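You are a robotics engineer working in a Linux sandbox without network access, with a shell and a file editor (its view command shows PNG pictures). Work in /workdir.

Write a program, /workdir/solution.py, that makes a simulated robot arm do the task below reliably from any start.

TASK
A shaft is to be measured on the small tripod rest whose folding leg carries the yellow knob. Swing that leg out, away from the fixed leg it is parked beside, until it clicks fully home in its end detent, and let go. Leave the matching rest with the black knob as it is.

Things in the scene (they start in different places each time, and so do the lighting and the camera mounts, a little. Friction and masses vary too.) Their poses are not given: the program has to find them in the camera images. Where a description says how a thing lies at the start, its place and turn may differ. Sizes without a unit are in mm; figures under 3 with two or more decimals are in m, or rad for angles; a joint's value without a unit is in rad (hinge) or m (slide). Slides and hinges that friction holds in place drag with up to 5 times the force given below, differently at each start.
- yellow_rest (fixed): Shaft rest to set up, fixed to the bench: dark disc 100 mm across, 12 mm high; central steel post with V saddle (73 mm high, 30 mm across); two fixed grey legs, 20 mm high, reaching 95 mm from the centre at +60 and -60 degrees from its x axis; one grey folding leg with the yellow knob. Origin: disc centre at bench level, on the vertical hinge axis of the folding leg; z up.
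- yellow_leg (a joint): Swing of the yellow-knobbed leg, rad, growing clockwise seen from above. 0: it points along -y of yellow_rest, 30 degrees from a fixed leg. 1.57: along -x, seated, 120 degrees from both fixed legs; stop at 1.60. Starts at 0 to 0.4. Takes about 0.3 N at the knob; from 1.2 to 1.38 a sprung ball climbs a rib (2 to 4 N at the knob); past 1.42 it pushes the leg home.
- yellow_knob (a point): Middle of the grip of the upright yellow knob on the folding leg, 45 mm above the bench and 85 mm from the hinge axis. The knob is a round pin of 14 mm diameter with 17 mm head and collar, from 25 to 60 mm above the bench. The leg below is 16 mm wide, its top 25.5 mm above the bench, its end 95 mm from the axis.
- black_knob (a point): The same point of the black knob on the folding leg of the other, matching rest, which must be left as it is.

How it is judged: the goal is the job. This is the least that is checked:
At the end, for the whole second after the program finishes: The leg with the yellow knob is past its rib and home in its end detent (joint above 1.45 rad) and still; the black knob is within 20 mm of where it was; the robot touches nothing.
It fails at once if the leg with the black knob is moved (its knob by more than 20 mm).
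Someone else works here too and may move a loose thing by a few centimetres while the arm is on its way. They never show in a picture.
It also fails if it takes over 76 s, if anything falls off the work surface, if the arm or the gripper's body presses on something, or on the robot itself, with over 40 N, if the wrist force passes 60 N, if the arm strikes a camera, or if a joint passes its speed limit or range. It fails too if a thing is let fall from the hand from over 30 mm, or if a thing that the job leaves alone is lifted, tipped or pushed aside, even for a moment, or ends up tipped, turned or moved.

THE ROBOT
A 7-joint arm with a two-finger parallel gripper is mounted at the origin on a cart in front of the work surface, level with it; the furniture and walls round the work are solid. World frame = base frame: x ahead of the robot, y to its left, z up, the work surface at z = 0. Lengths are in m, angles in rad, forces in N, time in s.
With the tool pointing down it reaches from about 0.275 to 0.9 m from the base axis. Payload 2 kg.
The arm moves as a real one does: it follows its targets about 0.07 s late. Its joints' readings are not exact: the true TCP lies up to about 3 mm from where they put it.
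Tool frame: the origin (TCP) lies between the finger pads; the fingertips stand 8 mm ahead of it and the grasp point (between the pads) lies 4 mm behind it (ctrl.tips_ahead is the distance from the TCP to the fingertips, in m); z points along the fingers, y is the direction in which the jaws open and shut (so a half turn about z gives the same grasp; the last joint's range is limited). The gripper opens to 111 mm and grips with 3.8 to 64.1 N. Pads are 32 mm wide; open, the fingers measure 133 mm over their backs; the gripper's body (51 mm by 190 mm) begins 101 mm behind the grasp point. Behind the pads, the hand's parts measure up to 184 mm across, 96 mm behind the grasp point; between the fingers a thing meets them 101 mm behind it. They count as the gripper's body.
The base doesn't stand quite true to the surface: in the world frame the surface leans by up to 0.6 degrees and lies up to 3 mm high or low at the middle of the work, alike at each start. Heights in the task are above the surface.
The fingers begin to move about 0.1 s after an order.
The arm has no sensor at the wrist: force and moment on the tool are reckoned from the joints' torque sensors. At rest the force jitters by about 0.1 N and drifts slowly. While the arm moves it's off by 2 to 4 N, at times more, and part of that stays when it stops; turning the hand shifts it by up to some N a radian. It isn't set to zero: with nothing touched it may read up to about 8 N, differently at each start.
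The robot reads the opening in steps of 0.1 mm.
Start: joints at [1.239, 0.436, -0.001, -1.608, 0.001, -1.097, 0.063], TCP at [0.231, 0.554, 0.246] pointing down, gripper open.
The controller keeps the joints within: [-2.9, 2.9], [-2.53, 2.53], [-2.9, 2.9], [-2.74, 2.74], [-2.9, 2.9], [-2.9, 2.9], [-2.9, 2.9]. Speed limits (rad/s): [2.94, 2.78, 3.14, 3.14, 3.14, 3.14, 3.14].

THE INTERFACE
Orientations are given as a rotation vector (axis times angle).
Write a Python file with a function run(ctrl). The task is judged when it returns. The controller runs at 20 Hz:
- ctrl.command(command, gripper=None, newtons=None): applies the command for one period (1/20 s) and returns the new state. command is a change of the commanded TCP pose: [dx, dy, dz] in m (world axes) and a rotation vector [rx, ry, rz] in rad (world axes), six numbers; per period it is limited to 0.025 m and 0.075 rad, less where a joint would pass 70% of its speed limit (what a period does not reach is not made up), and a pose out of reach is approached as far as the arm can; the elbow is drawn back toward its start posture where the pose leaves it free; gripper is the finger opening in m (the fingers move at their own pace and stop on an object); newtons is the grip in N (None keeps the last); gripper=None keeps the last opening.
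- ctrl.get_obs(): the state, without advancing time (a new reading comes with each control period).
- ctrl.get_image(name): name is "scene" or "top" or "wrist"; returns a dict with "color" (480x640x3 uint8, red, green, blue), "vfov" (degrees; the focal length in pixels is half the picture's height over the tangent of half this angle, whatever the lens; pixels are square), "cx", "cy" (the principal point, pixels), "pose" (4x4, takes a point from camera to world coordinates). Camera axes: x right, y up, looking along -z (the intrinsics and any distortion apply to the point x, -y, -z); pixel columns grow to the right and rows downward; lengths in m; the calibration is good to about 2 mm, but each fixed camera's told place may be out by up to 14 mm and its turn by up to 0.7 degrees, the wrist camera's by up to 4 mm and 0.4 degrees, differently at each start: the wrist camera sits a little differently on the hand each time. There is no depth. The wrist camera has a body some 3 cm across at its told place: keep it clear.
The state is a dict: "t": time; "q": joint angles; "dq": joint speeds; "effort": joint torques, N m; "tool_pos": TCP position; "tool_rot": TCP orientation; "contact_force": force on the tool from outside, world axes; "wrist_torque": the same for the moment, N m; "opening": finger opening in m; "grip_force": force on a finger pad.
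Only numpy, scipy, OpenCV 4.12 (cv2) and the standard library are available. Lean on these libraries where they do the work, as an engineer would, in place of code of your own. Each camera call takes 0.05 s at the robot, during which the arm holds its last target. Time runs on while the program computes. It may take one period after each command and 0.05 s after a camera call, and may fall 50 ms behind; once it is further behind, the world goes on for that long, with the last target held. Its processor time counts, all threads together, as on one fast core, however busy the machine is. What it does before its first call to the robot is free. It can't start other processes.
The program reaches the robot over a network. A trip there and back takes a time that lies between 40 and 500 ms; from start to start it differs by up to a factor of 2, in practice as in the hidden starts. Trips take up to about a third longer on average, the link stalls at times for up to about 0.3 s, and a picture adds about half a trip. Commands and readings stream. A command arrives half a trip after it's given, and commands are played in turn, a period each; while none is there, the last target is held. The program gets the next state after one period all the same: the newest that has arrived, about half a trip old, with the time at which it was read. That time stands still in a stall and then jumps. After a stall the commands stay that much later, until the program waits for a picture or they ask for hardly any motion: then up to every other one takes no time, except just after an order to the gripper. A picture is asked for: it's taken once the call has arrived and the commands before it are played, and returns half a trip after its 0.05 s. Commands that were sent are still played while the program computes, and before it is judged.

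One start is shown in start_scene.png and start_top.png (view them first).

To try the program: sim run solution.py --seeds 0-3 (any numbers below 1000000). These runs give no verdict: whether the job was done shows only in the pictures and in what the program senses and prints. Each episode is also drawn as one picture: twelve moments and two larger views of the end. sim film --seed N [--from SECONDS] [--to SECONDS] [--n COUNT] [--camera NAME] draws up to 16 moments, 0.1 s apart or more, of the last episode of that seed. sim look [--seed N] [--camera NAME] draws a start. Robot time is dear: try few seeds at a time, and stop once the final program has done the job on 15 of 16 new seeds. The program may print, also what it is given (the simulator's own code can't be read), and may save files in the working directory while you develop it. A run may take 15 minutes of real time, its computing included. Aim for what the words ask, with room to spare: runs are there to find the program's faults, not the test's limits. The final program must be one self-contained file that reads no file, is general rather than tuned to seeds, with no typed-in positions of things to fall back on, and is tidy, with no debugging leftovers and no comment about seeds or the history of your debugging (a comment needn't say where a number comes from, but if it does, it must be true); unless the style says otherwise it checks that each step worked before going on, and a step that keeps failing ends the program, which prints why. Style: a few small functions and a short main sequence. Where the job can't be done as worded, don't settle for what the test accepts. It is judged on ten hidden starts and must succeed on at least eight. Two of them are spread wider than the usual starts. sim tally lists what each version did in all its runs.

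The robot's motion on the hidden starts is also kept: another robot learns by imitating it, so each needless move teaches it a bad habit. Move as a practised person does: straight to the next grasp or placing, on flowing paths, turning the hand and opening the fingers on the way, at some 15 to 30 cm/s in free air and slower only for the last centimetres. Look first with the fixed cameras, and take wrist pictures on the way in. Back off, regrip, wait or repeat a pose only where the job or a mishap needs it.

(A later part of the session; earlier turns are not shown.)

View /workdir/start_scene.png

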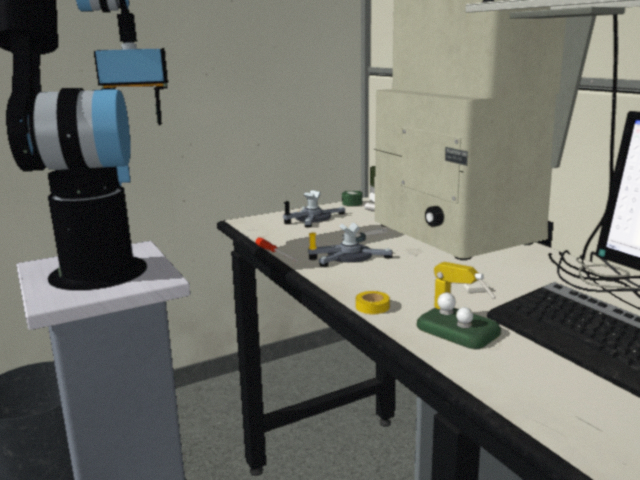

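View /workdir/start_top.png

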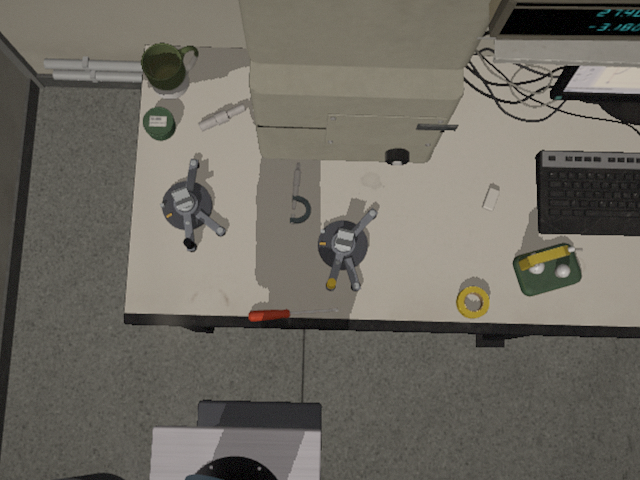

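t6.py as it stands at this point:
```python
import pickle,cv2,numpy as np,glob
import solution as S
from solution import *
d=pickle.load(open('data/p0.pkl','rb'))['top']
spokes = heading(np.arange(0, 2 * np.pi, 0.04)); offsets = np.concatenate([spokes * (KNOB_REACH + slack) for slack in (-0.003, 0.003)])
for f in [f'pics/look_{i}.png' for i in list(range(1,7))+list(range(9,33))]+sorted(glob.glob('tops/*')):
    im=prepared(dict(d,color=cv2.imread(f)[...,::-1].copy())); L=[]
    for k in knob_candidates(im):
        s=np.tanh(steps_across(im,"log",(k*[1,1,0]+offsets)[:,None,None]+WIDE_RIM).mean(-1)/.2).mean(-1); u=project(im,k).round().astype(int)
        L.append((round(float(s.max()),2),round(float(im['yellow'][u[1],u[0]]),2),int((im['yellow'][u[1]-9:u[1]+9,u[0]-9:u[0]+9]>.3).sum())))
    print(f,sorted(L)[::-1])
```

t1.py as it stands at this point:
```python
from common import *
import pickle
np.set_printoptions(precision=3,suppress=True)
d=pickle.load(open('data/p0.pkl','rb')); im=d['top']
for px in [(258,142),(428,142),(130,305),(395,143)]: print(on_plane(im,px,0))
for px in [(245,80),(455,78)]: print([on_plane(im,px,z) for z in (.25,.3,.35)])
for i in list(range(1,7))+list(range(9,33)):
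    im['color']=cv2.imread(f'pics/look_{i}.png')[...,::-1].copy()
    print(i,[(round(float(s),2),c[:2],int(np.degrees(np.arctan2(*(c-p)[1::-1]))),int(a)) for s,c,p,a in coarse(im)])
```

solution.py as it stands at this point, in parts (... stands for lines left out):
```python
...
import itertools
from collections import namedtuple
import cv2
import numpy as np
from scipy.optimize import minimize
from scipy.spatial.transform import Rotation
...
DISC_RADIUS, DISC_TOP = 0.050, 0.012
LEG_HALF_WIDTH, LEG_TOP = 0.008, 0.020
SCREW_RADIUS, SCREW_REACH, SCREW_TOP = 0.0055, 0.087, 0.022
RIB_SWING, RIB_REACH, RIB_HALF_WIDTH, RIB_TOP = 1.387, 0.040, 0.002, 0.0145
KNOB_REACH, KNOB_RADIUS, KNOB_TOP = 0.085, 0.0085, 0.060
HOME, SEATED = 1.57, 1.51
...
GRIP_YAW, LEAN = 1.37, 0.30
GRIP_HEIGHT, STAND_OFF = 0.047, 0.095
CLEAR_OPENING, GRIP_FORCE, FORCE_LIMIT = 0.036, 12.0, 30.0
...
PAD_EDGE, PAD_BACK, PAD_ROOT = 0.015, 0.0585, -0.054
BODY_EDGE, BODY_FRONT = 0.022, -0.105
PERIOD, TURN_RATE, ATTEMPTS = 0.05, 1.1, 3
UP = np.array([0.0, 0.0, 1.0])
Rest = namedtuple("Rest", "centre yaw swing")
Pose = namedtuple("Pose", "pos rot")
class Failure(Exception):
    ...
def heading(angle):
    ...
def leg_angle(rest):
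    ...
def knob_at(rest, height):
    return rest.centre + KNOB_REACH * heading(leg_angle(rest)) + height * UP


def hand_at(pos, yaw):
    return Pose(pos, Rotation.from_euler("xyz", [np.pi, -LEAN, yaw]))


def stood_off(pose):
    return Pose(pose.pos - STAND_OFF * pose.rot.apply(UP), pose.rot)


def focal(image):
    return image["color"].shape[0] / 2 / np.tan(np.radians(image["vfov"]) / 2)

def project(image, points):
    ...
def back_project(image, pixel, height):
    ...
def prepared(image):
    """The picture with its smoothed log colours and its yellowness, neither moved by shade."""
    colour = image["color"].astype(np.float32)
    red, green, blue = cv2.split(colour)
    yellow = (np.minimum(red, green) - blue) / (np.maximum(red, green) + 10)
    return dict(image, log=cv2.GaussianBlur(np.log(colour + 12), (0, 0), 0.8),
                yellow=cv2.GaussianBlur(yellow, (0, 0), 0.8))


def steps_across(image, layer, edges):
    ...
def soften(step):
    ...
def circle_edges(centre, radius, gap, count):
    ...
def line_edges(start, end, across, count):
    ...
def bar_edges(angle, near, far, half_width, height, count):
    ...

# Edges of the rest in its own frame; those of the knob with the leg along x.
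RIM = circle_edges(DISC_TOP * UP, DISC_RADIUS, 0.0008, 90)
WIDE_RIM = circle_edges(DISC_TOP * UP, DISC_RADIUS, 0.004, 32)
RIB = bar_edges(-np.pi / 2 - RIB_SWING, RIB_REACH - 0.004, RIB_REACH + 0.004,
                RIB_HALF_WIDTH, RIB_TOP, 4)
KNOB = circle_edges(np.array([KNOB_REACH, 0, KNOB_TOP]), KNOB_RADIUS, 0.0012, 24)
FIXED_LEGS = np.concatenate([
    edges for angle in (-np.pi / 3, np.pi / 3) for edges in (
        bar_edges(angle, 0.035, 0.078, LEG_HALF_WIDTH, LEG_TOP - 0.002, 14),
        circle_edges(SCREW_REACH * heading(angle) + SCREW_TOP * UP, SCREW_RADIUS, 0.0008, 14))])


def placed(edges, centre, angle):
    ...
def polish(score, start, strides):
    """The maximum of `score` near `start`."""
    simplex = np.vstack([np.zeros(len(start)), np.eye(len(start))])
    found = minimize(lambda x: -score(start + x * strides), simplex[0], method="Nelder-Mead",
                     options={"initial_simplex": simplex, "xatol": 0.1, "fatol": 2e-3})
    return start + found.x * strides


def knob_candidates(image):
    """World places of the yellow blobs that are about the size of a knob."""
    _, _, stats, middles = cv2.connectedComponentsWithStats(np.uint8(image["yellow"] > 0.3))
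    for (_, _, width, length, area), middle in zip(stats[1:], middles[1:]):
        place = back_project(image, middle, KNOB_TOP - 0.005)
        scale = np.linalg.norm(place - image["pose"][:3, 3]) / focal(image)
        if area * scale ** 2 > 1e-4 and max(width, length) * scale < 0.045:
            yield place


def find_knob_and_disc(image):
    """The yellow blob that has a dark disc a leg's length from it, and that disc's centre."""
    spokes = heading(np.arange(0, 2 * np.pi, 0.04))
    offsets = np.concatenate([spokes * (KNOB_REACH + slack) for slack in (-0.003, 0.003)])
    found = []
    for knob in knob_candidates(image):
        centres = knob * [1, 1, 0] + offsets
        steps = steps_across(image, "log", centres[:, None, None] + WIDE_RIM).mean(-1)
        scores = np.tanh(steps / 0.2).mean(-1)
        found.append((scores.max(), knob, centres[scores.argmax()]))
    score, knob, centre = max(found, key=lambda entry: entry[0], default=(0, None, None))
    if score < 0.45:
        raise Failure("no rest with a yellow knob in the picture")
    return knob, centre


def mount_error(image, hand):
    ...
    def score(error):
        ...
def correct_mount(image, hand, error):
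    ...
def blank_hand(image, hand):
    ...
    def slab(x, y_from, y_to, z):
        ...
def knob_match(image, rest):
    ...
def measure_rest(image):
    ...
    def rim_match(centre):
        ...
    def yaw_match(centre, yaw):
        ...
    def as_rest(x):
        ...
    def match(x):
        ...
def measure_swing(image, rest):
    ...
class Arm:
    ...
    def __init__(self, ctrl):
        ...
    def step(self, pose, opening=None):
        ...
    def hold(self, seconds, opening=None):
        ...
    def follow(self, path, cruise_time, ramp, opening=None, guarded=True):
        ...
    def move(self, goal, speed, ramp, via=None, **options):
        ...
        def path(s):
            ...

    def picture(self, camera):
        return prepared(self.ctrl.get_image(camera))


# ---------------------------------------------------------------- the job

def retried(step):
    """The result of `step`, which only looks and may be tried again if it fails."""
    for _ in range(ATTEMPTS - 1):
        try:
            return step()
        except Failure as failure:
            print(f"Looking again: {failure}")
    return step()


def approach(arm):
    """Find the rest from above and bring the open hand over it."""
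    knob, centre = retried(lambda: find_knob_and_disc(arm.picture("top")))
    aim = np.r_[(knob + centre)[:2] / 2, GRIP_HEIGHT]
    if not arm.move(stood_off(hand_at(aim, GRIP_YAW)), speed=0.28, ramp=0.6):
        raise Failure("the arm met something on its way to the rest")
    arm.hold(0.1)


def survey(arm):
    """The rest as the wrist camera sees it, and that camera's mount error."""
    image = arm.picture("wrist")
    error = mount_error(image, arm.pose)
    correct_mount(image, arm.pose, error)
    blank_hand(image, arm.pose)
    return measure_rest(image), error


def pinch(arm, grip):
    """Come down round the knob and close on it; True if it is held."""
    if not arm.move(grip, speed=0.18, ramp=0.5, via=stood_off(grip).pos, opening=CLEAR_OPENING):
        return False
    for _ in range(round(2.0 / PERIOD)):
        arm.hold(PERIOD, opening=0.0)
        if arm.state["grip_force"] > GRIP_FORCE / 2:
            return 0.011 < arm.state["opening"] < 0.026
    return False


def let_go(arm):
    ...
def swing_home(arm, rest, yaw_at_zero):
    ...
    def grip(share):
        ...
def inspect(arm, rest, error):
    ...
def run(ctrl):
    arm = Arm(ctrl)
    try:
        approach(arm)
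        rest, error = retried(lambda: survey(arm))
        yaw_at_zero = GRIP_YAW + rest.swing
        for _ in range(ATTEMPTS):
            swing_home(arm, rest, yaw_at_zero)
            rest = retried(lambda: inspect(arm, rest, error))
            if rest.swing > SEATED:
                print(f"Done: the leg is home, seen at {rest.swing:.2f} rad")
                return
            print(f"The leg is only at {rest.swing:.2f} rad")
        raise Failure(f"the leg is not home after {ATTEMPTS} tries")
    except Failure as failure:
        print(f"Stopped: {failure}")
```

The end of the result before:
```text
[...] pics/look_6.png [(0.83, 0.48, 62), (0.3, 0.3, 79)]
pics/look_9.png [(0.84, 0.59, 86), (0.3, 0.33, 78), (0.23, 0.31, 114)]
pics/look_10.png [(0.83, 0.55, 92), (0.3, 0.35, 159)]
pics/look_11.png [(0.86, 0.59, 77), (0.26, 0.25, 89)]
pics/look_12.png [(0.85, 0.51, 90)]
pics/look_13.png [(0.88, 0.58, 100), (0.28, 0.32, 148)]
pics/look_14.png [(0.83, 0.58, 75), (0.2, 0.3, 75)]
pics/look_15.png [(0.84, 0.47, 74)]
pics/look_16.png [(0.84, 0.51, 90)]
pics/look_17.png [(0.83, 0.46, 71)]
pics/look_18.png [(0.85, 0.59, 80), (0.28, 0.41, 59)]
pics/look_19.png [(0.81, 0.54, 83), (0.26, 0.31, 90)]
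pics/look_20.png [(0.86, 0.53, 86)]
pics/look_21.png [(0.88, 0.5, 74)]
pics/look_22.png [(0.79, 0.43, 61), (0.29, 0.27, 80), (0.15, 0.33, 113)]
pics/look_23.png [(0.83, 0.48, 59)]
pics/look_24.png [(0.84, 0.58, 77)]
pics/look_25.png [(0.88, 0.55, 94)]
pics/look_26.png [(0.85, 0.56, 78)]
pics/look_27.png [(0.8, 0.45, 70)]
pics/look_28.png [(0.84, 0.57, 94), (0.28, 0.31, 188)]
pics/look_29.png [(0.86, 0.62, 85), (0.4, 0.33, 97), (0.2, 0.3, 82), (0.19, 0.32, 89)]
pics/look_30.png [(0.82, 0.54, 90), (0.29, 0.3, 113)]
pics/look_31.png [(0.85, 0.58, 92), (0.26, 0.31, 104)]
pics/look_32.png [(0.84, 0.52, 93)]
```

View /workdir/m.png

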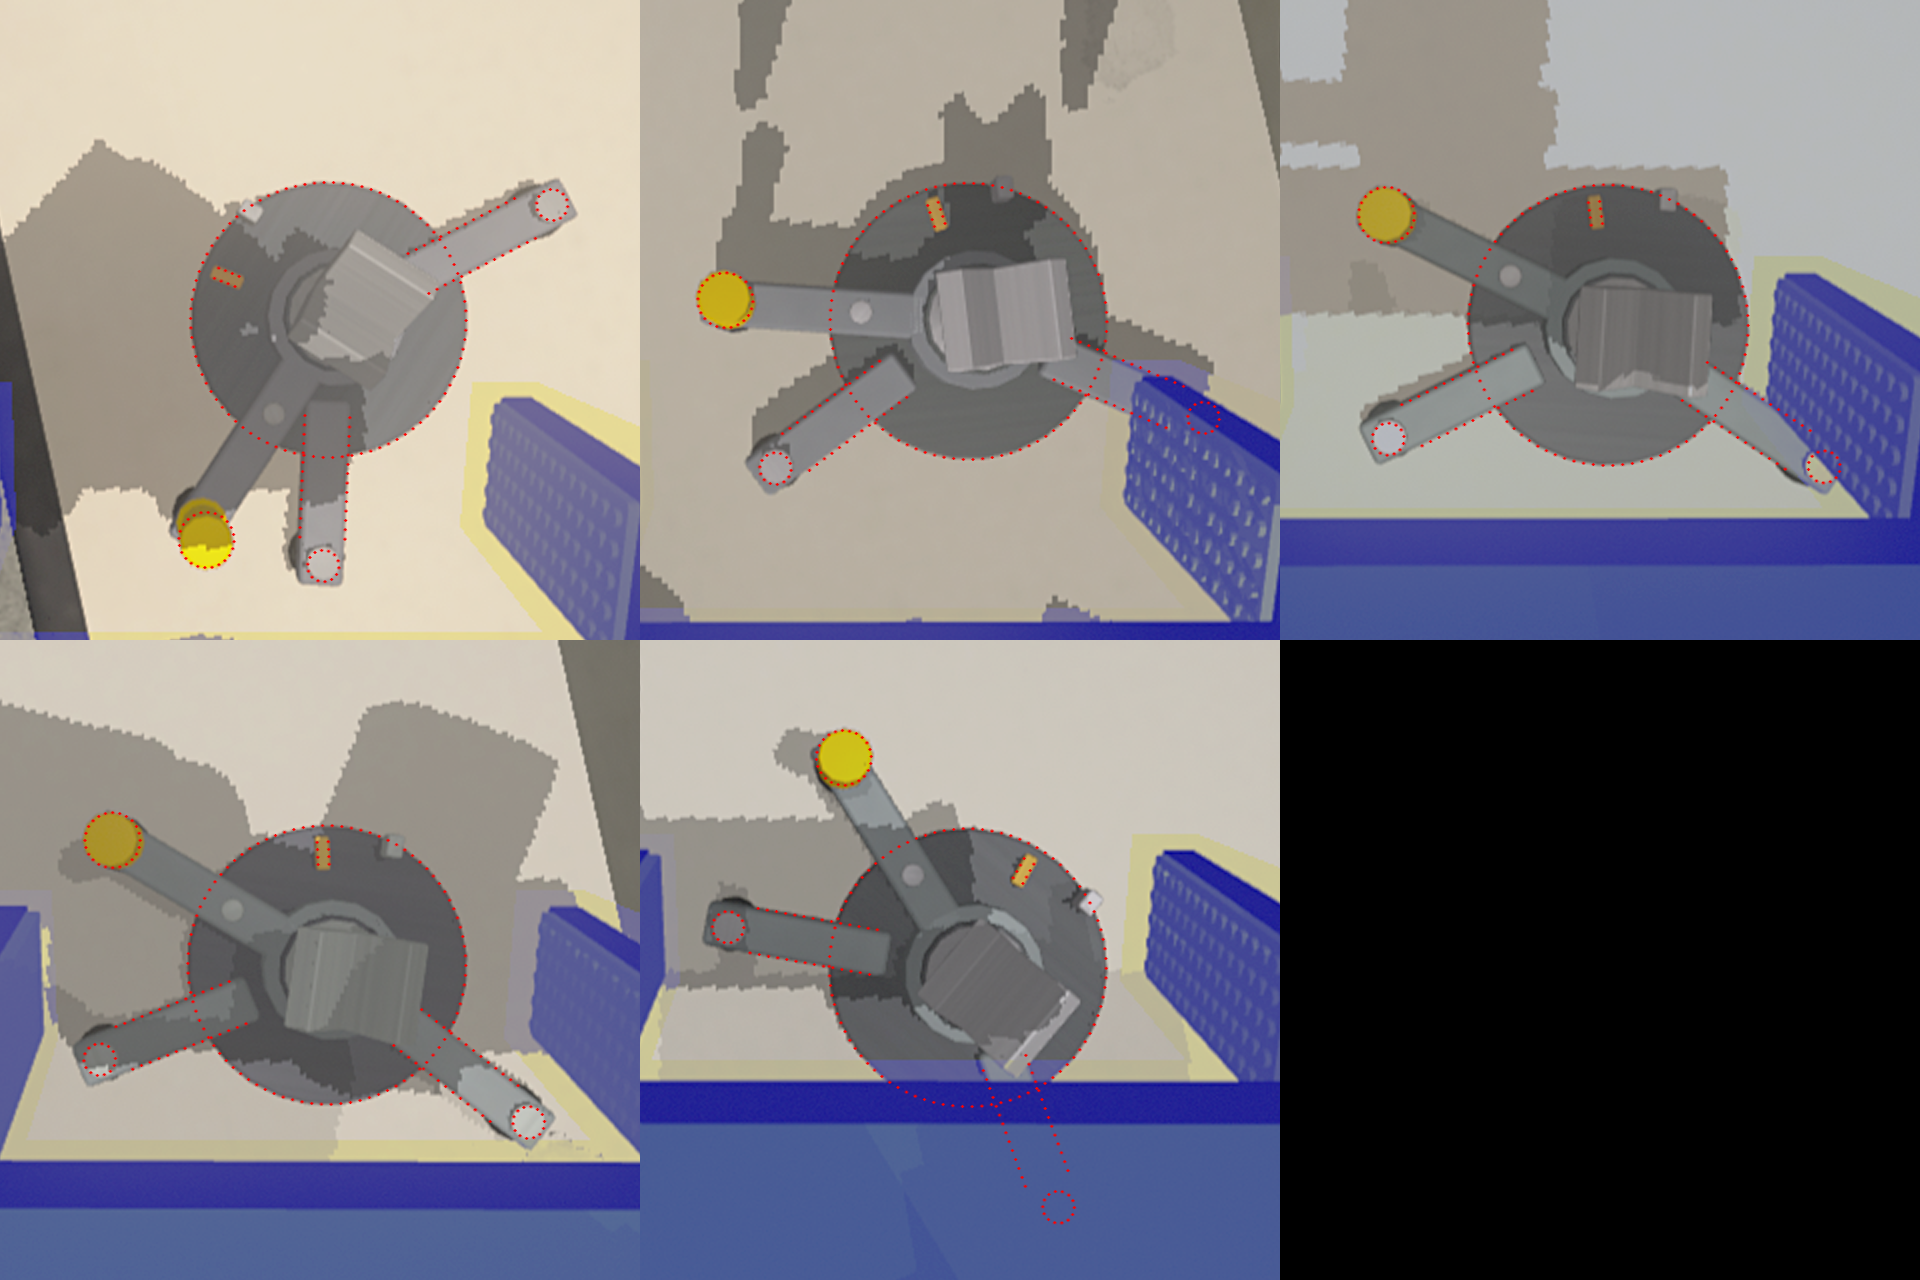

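```bash
cd /workdir; python3 - <<'E'
s=open('solution.py').read()
a=s.index('def knob_candidates'); b=s.index('def find_knob_and_disc')
s=s[:a]+'''def knob_candidates(image):
    """World places of the yellow blobs that have a knob's size and nothing yellow round them."""
    for level in (0.28, 0.42):
        _, _, stats, middles = cv2.connectedComponentsWithStats(np.uint8(image["yellow"] > level))
        for (_, _, width, length, area), middle in zip(stats[1:], middles[1:]):
            place = back_project(image, middle, KNOB_TOP - 0.005)
            scale = np.linalg.norm(place - image["pose"][:3, 3]) / focal(image)
            if (area * scale ** 2 > 1e-4 and max(width, length) * scale < 0.045
                    and np.percentile(steps_across(image, "yellow", place + KNOB_SURROUND), 90) < -0.12):
                yield place


'''+s[b:]
s=s.replace('''FIXED_LEGS = np''','''KNOB_SURROUND = circle_edges(np.zeros(3), 0.011, 0.009, 24)
FIXED_LEGS = np''')
open('solution.py','w').write(s)
E
python3 t6.py; python3 t4.py 'data/o_*'
cat > mk.sh <<'E'
cp solution.py dev.py; cat >> dev.py <<'F'

_run=run
def run(ctrl):
    import pickle
    class W:
        log=[]; ims=[]
        def get_obs(s): return ctrl.get_obs()
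        def command(s,c,g=None,n=None):
            o=ctrl.command(c,g,n); s.log.append((np.array(c),g,o)); return o
        def get_image(s,n):
            i=ctrl.get_image(n); s.ims.append((n,dict(i))); return i
    w=W(); global measure_rest
    m=measure_rest
    def mm(i):
        r=m(i); print('rest',np.round(r.centre*1e3,1),'home dir',round(np.degrees(r.yaw)-180),'swing',round(r.swing,3)); w.r=r; return r
    measure_rest=mm
    _run(w)
    key='%d_%d'%tuple(w.r.centre[:2]*1e3) if hasattr(w,'r') else 'fail%d'%len(w.log)
    pickle.dump(dict(log=w.log,ims=w.ims,wrist=w.ims[min(1,len(w.ims)-1)][1]),open(f'data/r_{key}.pkl','wb'))
F
E
sh mk.sh; sim run dev.py --seeds 1,13,28
```

```text
pics/look_1.png [(0.81, 0.59, 94), (0.8, 0.59, 94)]
pics/look_2.png [(0.87, 0.56, 84), (0.87, 0.55, 84)]
pics/look_3.png [(0.9, 0.48, 85), (0.9, 0.48, 85)]
pics/look_4.png [(0.8, 0.62, 95), (0.8, 0.62, 95)]
pics/look_5.png [(0.88, 0.55, 81), (0.87, 0.55, 81)]
pics/look_6.png [(0.83, 0.48, 62), (0.83, 0.48, 62)]
pics/look_9.png [(0.84, 0.59, 86), (0.84, 0.59, 86)]
pics/look_10.png [(0.83, 0.55, 92), (0.83, 0.55, 92)]
pics/look_11.png [(0.87, 0.59, 77), (0.86, 0.59, 77)]
pics/look_12.png [(0.86, 0.51, 90), (0.85, 0.51, 90)]
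pics/look_13.png [(0.88, 0.58, 100), (0.88, 0.58, 100)]
pics/look_14.png [(0.83, 0.58, 75), (0.83, 0.58, 75)]
pics/look_15.png [(0.84, 0.47, 74), (0.82, 0.47, 74)]
pics/look_16.png [(0.84, 0.51, 90), (0.84, 0.51, 90)]
pics/look_17.png [(0.86, 0.46, 71), (0.85, 0.45, 71)]
pics/look_18.png [(0.86, 0.59, 80), (0.85, 0.59, 80)]
pics/look_19.png [(0.81, 0.54, 83), (0.8, 0.54, 83)]
pics/look_20.png [(0.86, 0.53, 86), (0.86, 0.53, 86)]
pics/look_21.png [(0.89, 0.49, 74), (0.88, 0.5, 74)]
pics/look_22.png [(0.79, 0.43, 61)]
pics/look_23.png [(0.86, 0.48, 59), (0.83, 0.49, 59)]
pics/look_24.png [(0.84, 0.58, 77), (0.83, 0.58, 77)]
pics/look_25.png [(0.88, 0.55, 94), (0.88, 0.55, 94)]
pics/look_26.png [(0.85, 0.56, 78), (0.85, 0.56, 78)]
pics/look_27.png [(0.81, 0.45, 70), (0.79, 0.45, 70)]
pics/look_28.png [(0.83, 0.57, 94), (0.82, 0.58, 94)]
pics/look_29.png [(0.85, 0.62, 85), (0.85, 0.62, 85)]
pics/look_30.png [(0.82, 0.54, 90), (0.82, 0.54, 90)]
pics/look_31.png [(0.86, 0.58, 92), (0.85, 0.58, 92)]
pics/look_32.png [(0.84, 0.52, 93), (0.84, 0.52, 93)]
data/o_400_-350.pkl [ 2.1  2.5 -1.7] [ 476.4 -310.4    0.4] -0.771 0.014 0.05 0.06 rim 1.72 legs 1.74 rib 0.33 knob 0.47
data/o_476_-333.pkl [ 0.5 -0.5 -0.6] [ 564.  -341.7    0.5] 4.629 0.173 0.03 0.05 rim 1.54 legs 1.27 rib 0.47 knob 0.56
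data/o_503_110.pkl [0.4 3.4 0.4] [568.8  48.9   2.6] 4.446 0.385 0.02 0.06 rim 1.79 legs 1.48 rib 0.46 knob 0.50
data/o_525_-81.pkl [ 0.7 -2.3 -0.2] [ 580.1 -144.9    0.7] 4.366 0.376 0.03 0.05 rim 1.84 legs 1.92 rib 0.51 knob 0.46
data/o_548_83.pkl [-1.5  1.4 -3.7] [587.4 -10.3   1.9] 3.81 0.295 0.03 0.06 rim 1.52 legs 1.13 rib 0.63 knob 0.68
seed 1: ran (12.07 s, 0.11 s of it while the program computed)
  peaks (forces smoothed over 0.04 s; joint_speed as a share of its limit): {'wrist_N': 15.86, 'joint_speed': 0.41}
  printed:
    rest [ 4.762e+02 -3.112e+02 -1.000e-01] home dir -224 swing 0.013
    Done: the leg is home, seen at 1.58 rad
seed 13: ran (11.27 s, 0.17 s of it while the program computed)
  peaks (forces smoothed over 0.04 s; joint_speed as a share of its limit): {'wrist_N': 9.37, 'joint_speed': 0.36}
  printed:
    rest [ 580.2 -145.7    0.9] home dir 70 swing 0.375
    Done: the leg is home, seen at 1.57 rad
seed 28: ran (10.12 s, 0.11 s of it while the program computed)
  peaks (forces smoothed over 0.04 s; joint_speed as a share of its limit): {'wrist_N': 10.95, 'joint_speed': 0.35}
  printed:
    rest [587.8 -10.8   1.8] home dir 38 swing 0.301
    Done: the leg is home, seen at 1.58 rad
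seed 1 drawn, picture: /workdir/pics/film_14_1.png
seed 13 drawn, picture: /workdir/pics/film_14_13.png
seed 28 drawn, picture: /workdir/pics/film_14_28.png
3 run
```

View /workdir/pics/film_14_13.png

```bash
cd /workdir; cat > t7.py <<'E'
import pickle,glob,sys,numpy as np,cv2
np.set_printoptions(precision=1,suppress=True,linewidth=150)
d=pickle.load(open(sys.argv[1],'rb'))
for i,(c,g,o) in enumerate(d['log']):
    if i>45 and i%2==0: print(i,'%.2f'%o['t'],'v%3.0f'%(np.linalg.norm(c[:3])*2e4),g,o['tool_pos']*1e3,o['contact_force'],'%.1f %.1f'%(o['opening']*1e3,o['grip_force']))
I=[pickle.load(open(f,'rb'))['ims'][-1][1]['color'][...,::-1] for f in sorted(glob.glob('data/r_*'))]
cv2.imwrite('m.png',np.hstack(I[:3]))
E
python3 t7.py data/r_476*
```

View /workdir/m.png

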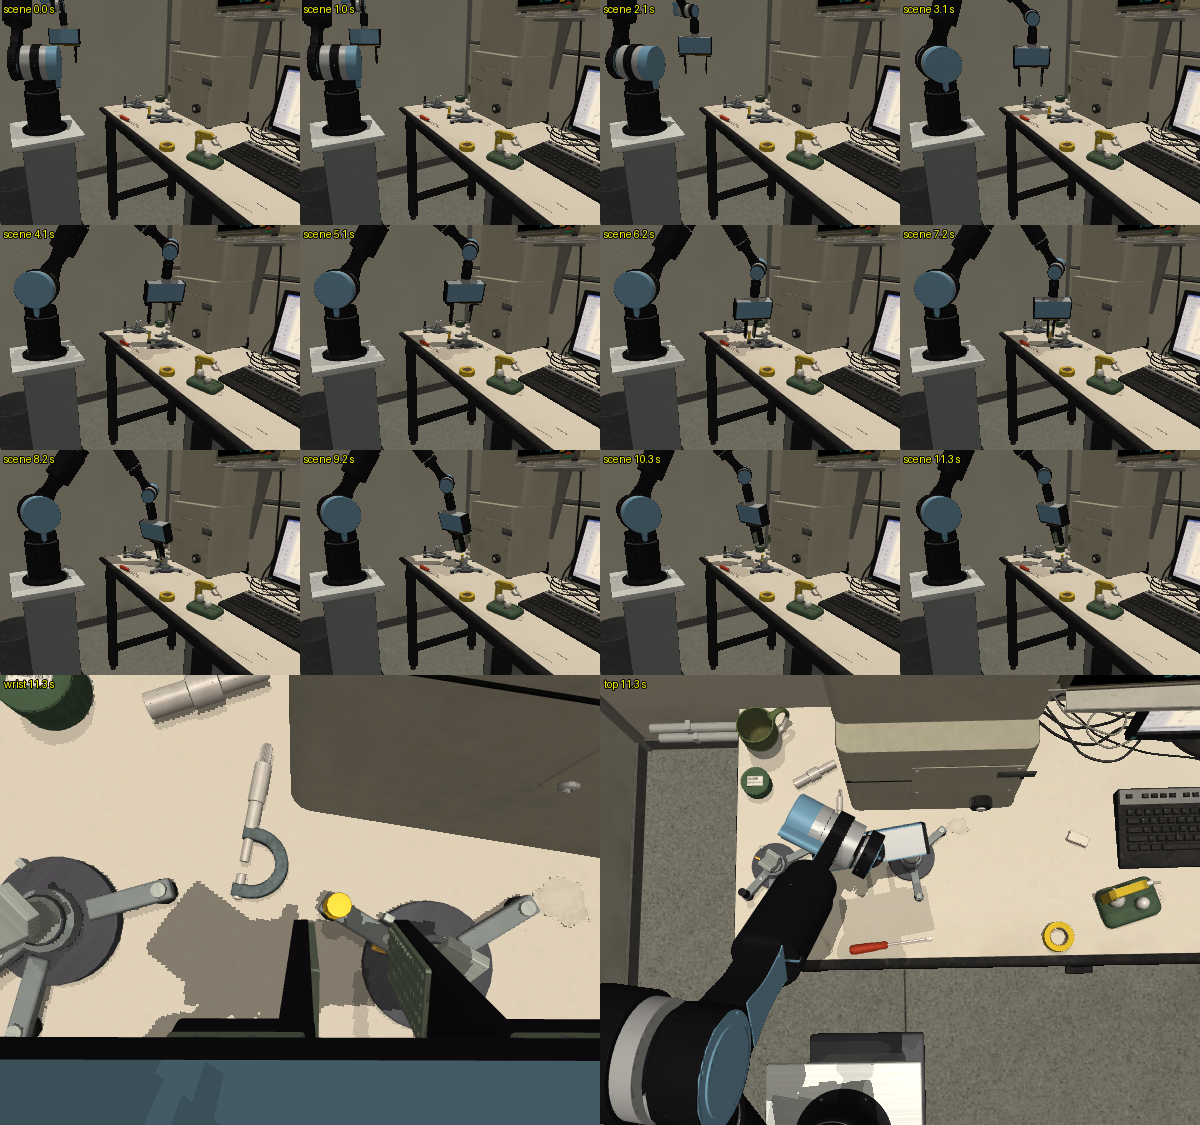

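```text
46 2.69 v274 None [327.4 104.4 193.9] [ 1.  -2.6 -1.5] 111.1 0.0
48 2.81 v274 None [333.2  73.1 189.7] [ 0.5 -2.3 -1.8] 111.1 0.0
50 2.90 v274 None [338.4  48.7 186.7] [-0.4 -2.5 -2. ] 111.1 0.0
52 3.01 v274 None [344.7  19.7 183.2] [-0.  -2.7 -1.3] 111.1 0.0
54 3.11 v274 None [350.4  -7.  180. ] [ 0.4 -2.7 -2.4] 111.1 0.0
56 3.21 v274 None [355.9 -34.5 176.8] [ 1.4 -3.4 -1.8] 111.1 0.0
58 3.30 v274 None [360.9 -59.2 173.9] [ 0.1 -3.4 -1.8] 111.1 0.0
60 3.41 v274 None [367.  -88.1 170.4] [ 0.6 -2.8 -1.2] 111.1 0.0
62 3.51 v274 None [ 372.6 -114.7  167.2] [ 1.2 -1.8 -2.7] 111.1 0.0
64 3.61 v274 None [ 378.2 -141.4  164. ] [ 1.4 -2.3 -2.7] 111.1 0.0
66 3.70 v274 None [ 383.4 -165.8  161.1] [ 0.6 -2.8 -3.5] 111.1 0.0
68 3.81 v267 None [ 389.7 -194.4  157.7] [ 0.  -1.8 -3. ] 111.1 0.0
70 3.90 v229 None [ 395.1 -218.6  154.9] [ 0.3 -2.7 -1.3] 111.1 0.0
72 4.01 v167 None [ 401.2 -247.4  151.5] [ 0.1 -2.6 -2.4] 111.1 0.0
74 4.10 v 98 None [ 406.4 -271.8  148.6] [ 0.9 -2.1 -3.5] 111.1 0.0
76 4.21 v 39 None [ 412.3 -299.9  145.1] [ 1.1 -3.9 -3.1] 111.1 0.0
78 4.31 v  4 None [ 416.6 -322.   141.9] [ 1.1 -3.3 -2.7] 111.1 0.0
80 4.41 v  0 None [ 419.5 -337.9  139.5] [ 0.1 -3.5 -2.9] 111.1 0.0
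82 5.12 v 10 0.036 [ 424.8 -347.3  139. ] [ 0.6 -3.4 -2.3] 111.1 0.0
84 5.22 v 36 0.036 [ 424.4 -347.7  138.8] [ 0.6 -3.2 -2.1] 111.1 0.0
86 5.33 v 64 0.036 [ 424.1 -347.9  138.5] [ 0.6 -3.1 -1.9] 111.1 0.0
88 5.41 v 83 0.036 [ 423.6 -348.6  138.3] [ 0.7 -3.4 -1.6] 111.1 0.0
90 5.53 v 89 0.036 [ 423.1 -349.7  137.4] [ 1.1 -3.  -1.5] 91.1 0.0
92 5.62 v 94 0.036 [ 422.3 -352.4  137.1] [ 0.3 -2.5 -2.1] 65.6 0.0
94 5.72 v108 0.036 [ 421.  -359.2  137.5] [ 0.3 -2.9 -1.7] 41.4 0.0
96 5.83 v129 0.036 [ 418.7 -368.1  134.6] [ 0.9 -3.9 -1.3] 36.6 0.0
98 5.92 v152 0.036 [ 416.3 -374.5  127.9] [ 0.  -2.8 -1.4] 36.1 0.0
100 6.03 v153 0.036 [ 415.1 -379.2  119. ] [ 0.2 -3.7 -1.5] 36.0 0.0
102 6.12 v120 0.036 [ 414.9 -381.6  108.2] [ 0.6 -3.4 -1.7] 36.0 0.0
104 6.22 v 66 0.036 [ 414.6 -381.4   96.2] [-0.1 -3.3 -1.3] 36.0 0.0
106 6.33 v 18 0.036 [ 414.6 -379.2   79.7] [-0.2 -2.9 -2.1] 36.0 0.0
108 6.42 v  0 0.0 [ 414.7 -375.8   64.6] [ 0.4 -2.8 -2.3] 36.0 0.0
110 6.53 v  0 0.0 [ 415.  -372.2   53.1] [ 1.8 -3.7 -2.7] 36.0 0.0
112 6.62 v  0 0.0 [ 415.9 -370.2   47.5] [ 2.1 -2.8 -2.4] 36.0 0.0
114 6.72 v  0 0.0 [ 416.1 -370.3   46.5] [ 1.8 -3.  -1.9] 36.0 0.0
116 6.82 v  0 0.0 [ 416.1 -371.    46.9] [ 1.9 -2.8 -1.9] 31.2 0.0
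118 6.91 v  0 0.0 [ 415.9 -371.5   47.3] [ 2.5 -2.3 -5.7] 15.9 12.0
120 7.02 v  6 None [ 415.9 -371.5   47.3] [ 1.7 -3.3 -4.5] 15.9 12.0
122 7.12 v 21 None [ 415.9 -371.5   47.3] [ 1.5 -3.6 -4.1] 15.9 12.0
124 7.22 v 42 None [ 415.9 -371.5   47.3] [ 1.3 -3.6 -4.3] 15.9 12.0
126 7.33 v 64 None [ 415.9 -371.5   47.3] [ 1.  -4.4 -3.8] 15.9 12.0
128 7.42 v 81 None [ 415.4 -371.    47.3] [ 1.3 -4.2 -1.5] 15.9 12.0
130 7.53 v 89 None [ 414.  -369.5   47.2] [-2.7 -7.5  2.5] 15.9 12.0
132 7.62 v 90 None [ 411.  -366.1   47.2] [-1.9 -7.5  0.7] 15.9 12.0
134 7.72 v 90 None [ 406.9 -360.8   47.3] [-0.6 -6.8  1.2] 15.9 12.0
136 7.83 v 90 None [ 402.4 -353.8   47.3] [-0.8 -5.7 -0.5] 15.9 12.0
138 7.92 v 90 None [ 398.3 -345.6   47.4] [-0.8 -6.4 -3.9] 15.9 12.0
140 8.02 v 90 None [ 395.4 -337.8   47.5] [ 0.2 -6.3 -4.3] 15.9 12.0
142 8.12 v 90 None [ 393.1 -329.1   47.5] [-1.3 -5.9 -3.8] 15.9 12.0
144 8.22 v 90 None [ 391.8 -320.3   47.6] [-1.2 -5.2 -5.4] 15.9 12.0
146 8.32 v 90 None [ 391.4 -310.7   47.7] [-1.6 -6.3 -4.7] 15.9 12.0
148 8.42 v 89 None [ 391.9 -302.5   47.7] [-2.3 -5.6 -5.4] 15.9 12.0
150 8.52 v 81 None [ 393.4 -293.8   47.8] [-2.9 -5.8 -5.3] 15.9 12.0
152 8.62 v 64 None [ 395.8 -285.2   47.9] [-3.3 -5.4 -6.1] 15.9 12.0
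154 8.72 v 42 None [ 399.3 -276.3   47.9] [-3.6 -5.7 -6.8] 15.9 12.0
156 8.82 v 21 None [ 402.5 -270.1   48. ] [-5.  -6.4 -5.6] 15.9 12.0
158 8.93 v  6 None [ 407.8 -261.6   48.1] [-4.3 -5.5 -7. ] 15.9 12.0
160 9.03 v  0 0.036 [ 412.3 -255.9   48.2] [ -3.1  -6.3 -13.7] 15.9 12.0
162 9.12 v  0 0.036 [ 415.1 -252.7   48.4] [ -4.   -8.9 -17.2] 16.0 12.0
164 9.22 v  0 0.036 [ 416.5 -251.2   48.2] [ -4.3  -7.1 -10.4] 16.0 12.0
166 9.32 v 23 None [ 416.4 -251.3   47.9] [-6.2 -3.8  2.6] 15.9 12.0
168 9.43 v 81 None [ 415.9 -251.2   47.7] [-6.8 -3.3 -1.7] 22.2 0.0
170 9.52 v144 None [ 414.8 -251.5   47.3] [-6.7 -3.1 -1.6] 33.9 0.0
172 9.62 v181 None [ 414.6 -251.9   47.4] [-6.5 -3.  -1.7] 35.7 0.0
174 9.72 v184 None [ 413.9 -252.    49.6] [-6.2 -2.8 -2.4] 36.0 0.0
176 9.82 v168 None [ 411.  -251.3   57.4] [-7.1 -2.9 -3. ] 36.0 0.0
178 9.92 v114 None [ 406.5 -250.6   70.2] [-7.7 -2.8 -3.4] 36.0 0.0
180 10.03 v 49 None [ 400.6 -249.2   89.5] [-7.1 -2.9 -2.8] 36.0 0.0
182 10.12 v  6 None [ 396.  -247.9  107.9] [-6.8 -2.9 -1.7] 36.0 0.0
```

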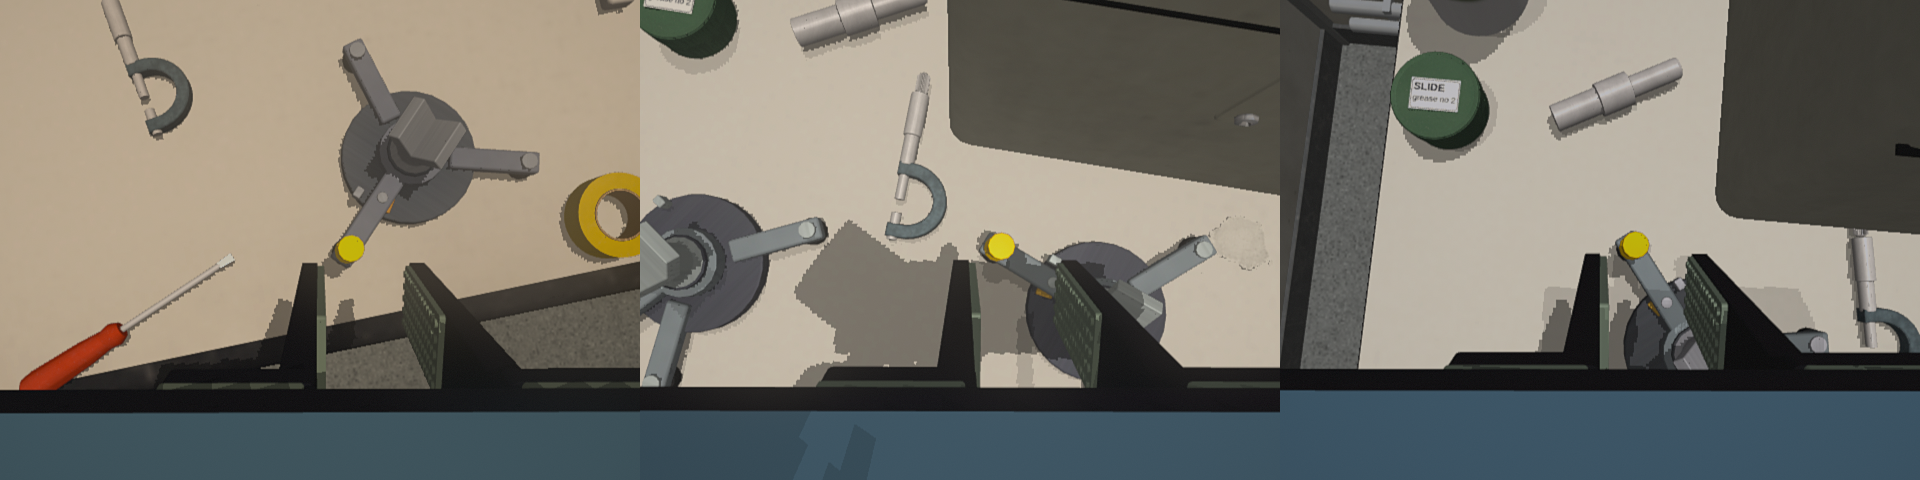

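```bash
cd /workdir; python3 - <<'E'
s=open('solution.py').read()
s=s.replace('''def stood_off(pose):
    return Pose(pose.pos - STAND_OFF * pose.rot.apply(UP), pose.rot)''','''def stood_off(pose, distance=STAND_OFF):
    return Pose(pose.pos - distance * pose.rot.apply(UP), pose.rot)''')
s=s.replace('''def retried(step):
    """The result of `step`, which only looks and may be tried again if it fails."""
    for _ in range(ATTEMPTS - 1):
        try:
            return step()
        except Failure as failure:
            print(f"Looking again: {failure}")
    return step()
''','''def retried(look, remedy=None):
    """The result of `look`; if it fails it is tried again, after `remedy` if there is one."""
    for _ in range(ATTEMPTS - 1):
        try:
            return look()
        except Failure as failure:
            print(f"Looking again: {failure}")
            if remedy:
                remedy()
    return look()
''')
s=s.replace('''    """Find the rest from above and bring the open hand over it."""''','''    """Find the rest from above and bring the open hand over it, the knob clear of the fingers."""''')
s=s.replace('''    aim = np.r_[(knob + centre)[:2] / 2, GRIP_HEIGHT]
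''','''    inward, ahead = 0.4 * (centre - knob), heading(GRIP_YAW)
    aim = np.r_[(knob + inward - max(inward @ ahead, 0) * ahead)[:2], GRIP_HEIGHT]
''')
s=s.replace('''def survey(arm):''','''def widen_view(arm):
    arm.move(stood_off(arm.pose, 0.05), speed=0.15, ramp=0.3)
    arm.hold(0.1)


def survey(arm):''')
s=s.replace("retried(lambda: survey(arm))","retried(lambda: survey(arm), lambda: widen_view(arm))")
s=s.replace("arm.move(grip, speed=0.18,","arm.move(grip, speed=0.2,")
s=s.replace('''    """The picture with its smoothed log colours and its yellowness, neither moved by shade."""''','''    """The picture with two smoothed layers added: its log colours and its yellowness."""''')
open('solution.py','w').write(s)
E
mkdir -p tops; for s in $(seq 100 179); do f=$(sim look --seed $s --camera top | sed 's/picture: //'); mv $f tops/$s.png; done
cat > t8.py <<'E'
import pickle,cv2,numpy as np,glob
from solution import *
d=pickle.load(open('data/p0.pkl','rb'))['top']; out=[]
for f in sorted(glob.glob('tops/*')):
    c=cv2.imread(f); im=prepared(dict(d,color=c[...,::-1].copy()))
    try: k,ce=find_knob_and_disc(im)
    except Failure: print(f,'FAIL'); continue
    for p in (k,ce+DISC_TOP*UP): cv2.circle(c,tuple(project(im,p).round().astype(int)),2,(0,0,255),-1)
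    u=project(im,ce).astype(int); t=c[u[1]-95:u[1]+95,u[0]-95:u[0]+95].copy(); cv2.putText(t,f[5:8],(2,14),0,.5,(255,0,0),1); out.append(t)
    print(f[5:8],np.round(ce[:2],2),int(np.degrees(np.arctan2(*(k-ce)[1::-1]))%360),end=' | ')
while len(out)%10: out.append(t*0)
cv2.imwrite('m.png',np.vstack([np.hstack(out[k:k+10]) for k in range(0,len(out),10)]))
E
python3 t8.py
```

View /workdir/m.png

```text
100 [0.53 0.07] 161 | 101 [ 0.51 -0.14] 202 | 102 [0.55 0.13] 189 | 103 [ 0.52 -0.28] 179 | 104 [0.64 0.1 ] 145 | 105 [0.52 0.04] 180 | 106 [ 0.54 -0.26] 156 | 107 [0.55 0.01] 177 | 108 [0.58 0.03] 163 | 109 [ 0.5 -0.3] 150 | 110 [ 0.48 -0.18] 189 | 111 [0.52 0.14] 193 | 112 [0.51 0.09] 140 | 113 [0.52 0.13] 179 | 114 [ 0.45 -0.29] 179 | 115 [ 0.54 -0.4 ] 180 | 116 [0.55 0.05] 193 | 117 [0.63 0.1 ] 147 | 118 [ 0.55 -0.38] 143 | 119 [0.45 0.16] 124 | 120 [0.55 0.14] 175 | 121 [0.51 0.17] 196 | 122 [0.52 0.16] 143 | 123 [ 0.53 -0.38] 136 | 124 [ 0.46 -0.3 ] 170 | 125 [0.62 0.13] 152 | 126 [0.61 0.11] 179 | 127 [0.56 0.13] 193 | 128 [ 0.55 -0.16] 170 | 129 [ 0.52 -0.35] 184 | 130 [ 0.55 -0.25] 193 | 131 [0.56 0.05] 127 | 132 [ 0.54 -0.28] 175 | 133 [0.58 0.15] 163 | 134 [ 0.47 -0.32] 200 | 135 [0.62 0.11] 216 | 136 [ 0.57 -0.02] 166 | 137 [0.58 0.14] 202 | 138 [0.51 0.13] 205 | 139 [ 0.52 -0.03] 138 | 140 [0.63 0.18] 138 | 141 [ 0.52 -0.2 ] 136 | 142 [ 0.46 -0.22] 205 | 143 [0.53 0.07] 184 | 144 [ 0.56 -0.22] 175 | 145 [0.65 0.17] 172 | 146 [0.52 0.14] 175 | 147 [ 0.49 -0.29] 177 | 148 [ 0.48 -0.28] 191 | 149 [ 0.54 -0.05] 179 | 150 [0.5  0.03] 145 | 151 [ 0.56 -0.39] 182 | 152 [ 0.47 -0.26] 179 | 153 [0.58 0.08] 209 | 154 [0.55 0.15] 180 | 155 [0.63 0.11] 175 | 156 [ 0.47 -0.36] 154 | 157 [ 0.53 -0.25] 145 | 158 [ 0.52 -0.31] 175 | 159 [ 0.44 -0.36] 154 | 160 [ 0.49 -0.2 ] 196 | 161 [ 0.56 -0.33] 159 | 162 [ 0.48 -0.35] 156 | 163 [ 0.51 -0.  ] 154 | 164 [0.5  0.13] 182 | 165 [0.6  0.14] 172 | 166 [ 0.55 -0.37] 131 | 167 [0.54 0.01] 152 | 168 [0.63 0.17] 182 | 169 [0.54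 0.17] 182 | 170 [ 0.46 -0.28] 179 | 171 [0.64 0.13] 140 | 172 [ 0.49 -0.16] 177 | 173 [ 0.47 -0.32] 166 | 174 [ 0.42 -0.27] 163 | 175 [ 0.45 -0.31] 161 | 176 [0.58 0.08] 209 | 177 [ 0.45 -0.26] 180 | 178 [ 0.5  -0.17] 198 | 179 [0.63 0.13] 161 |
```

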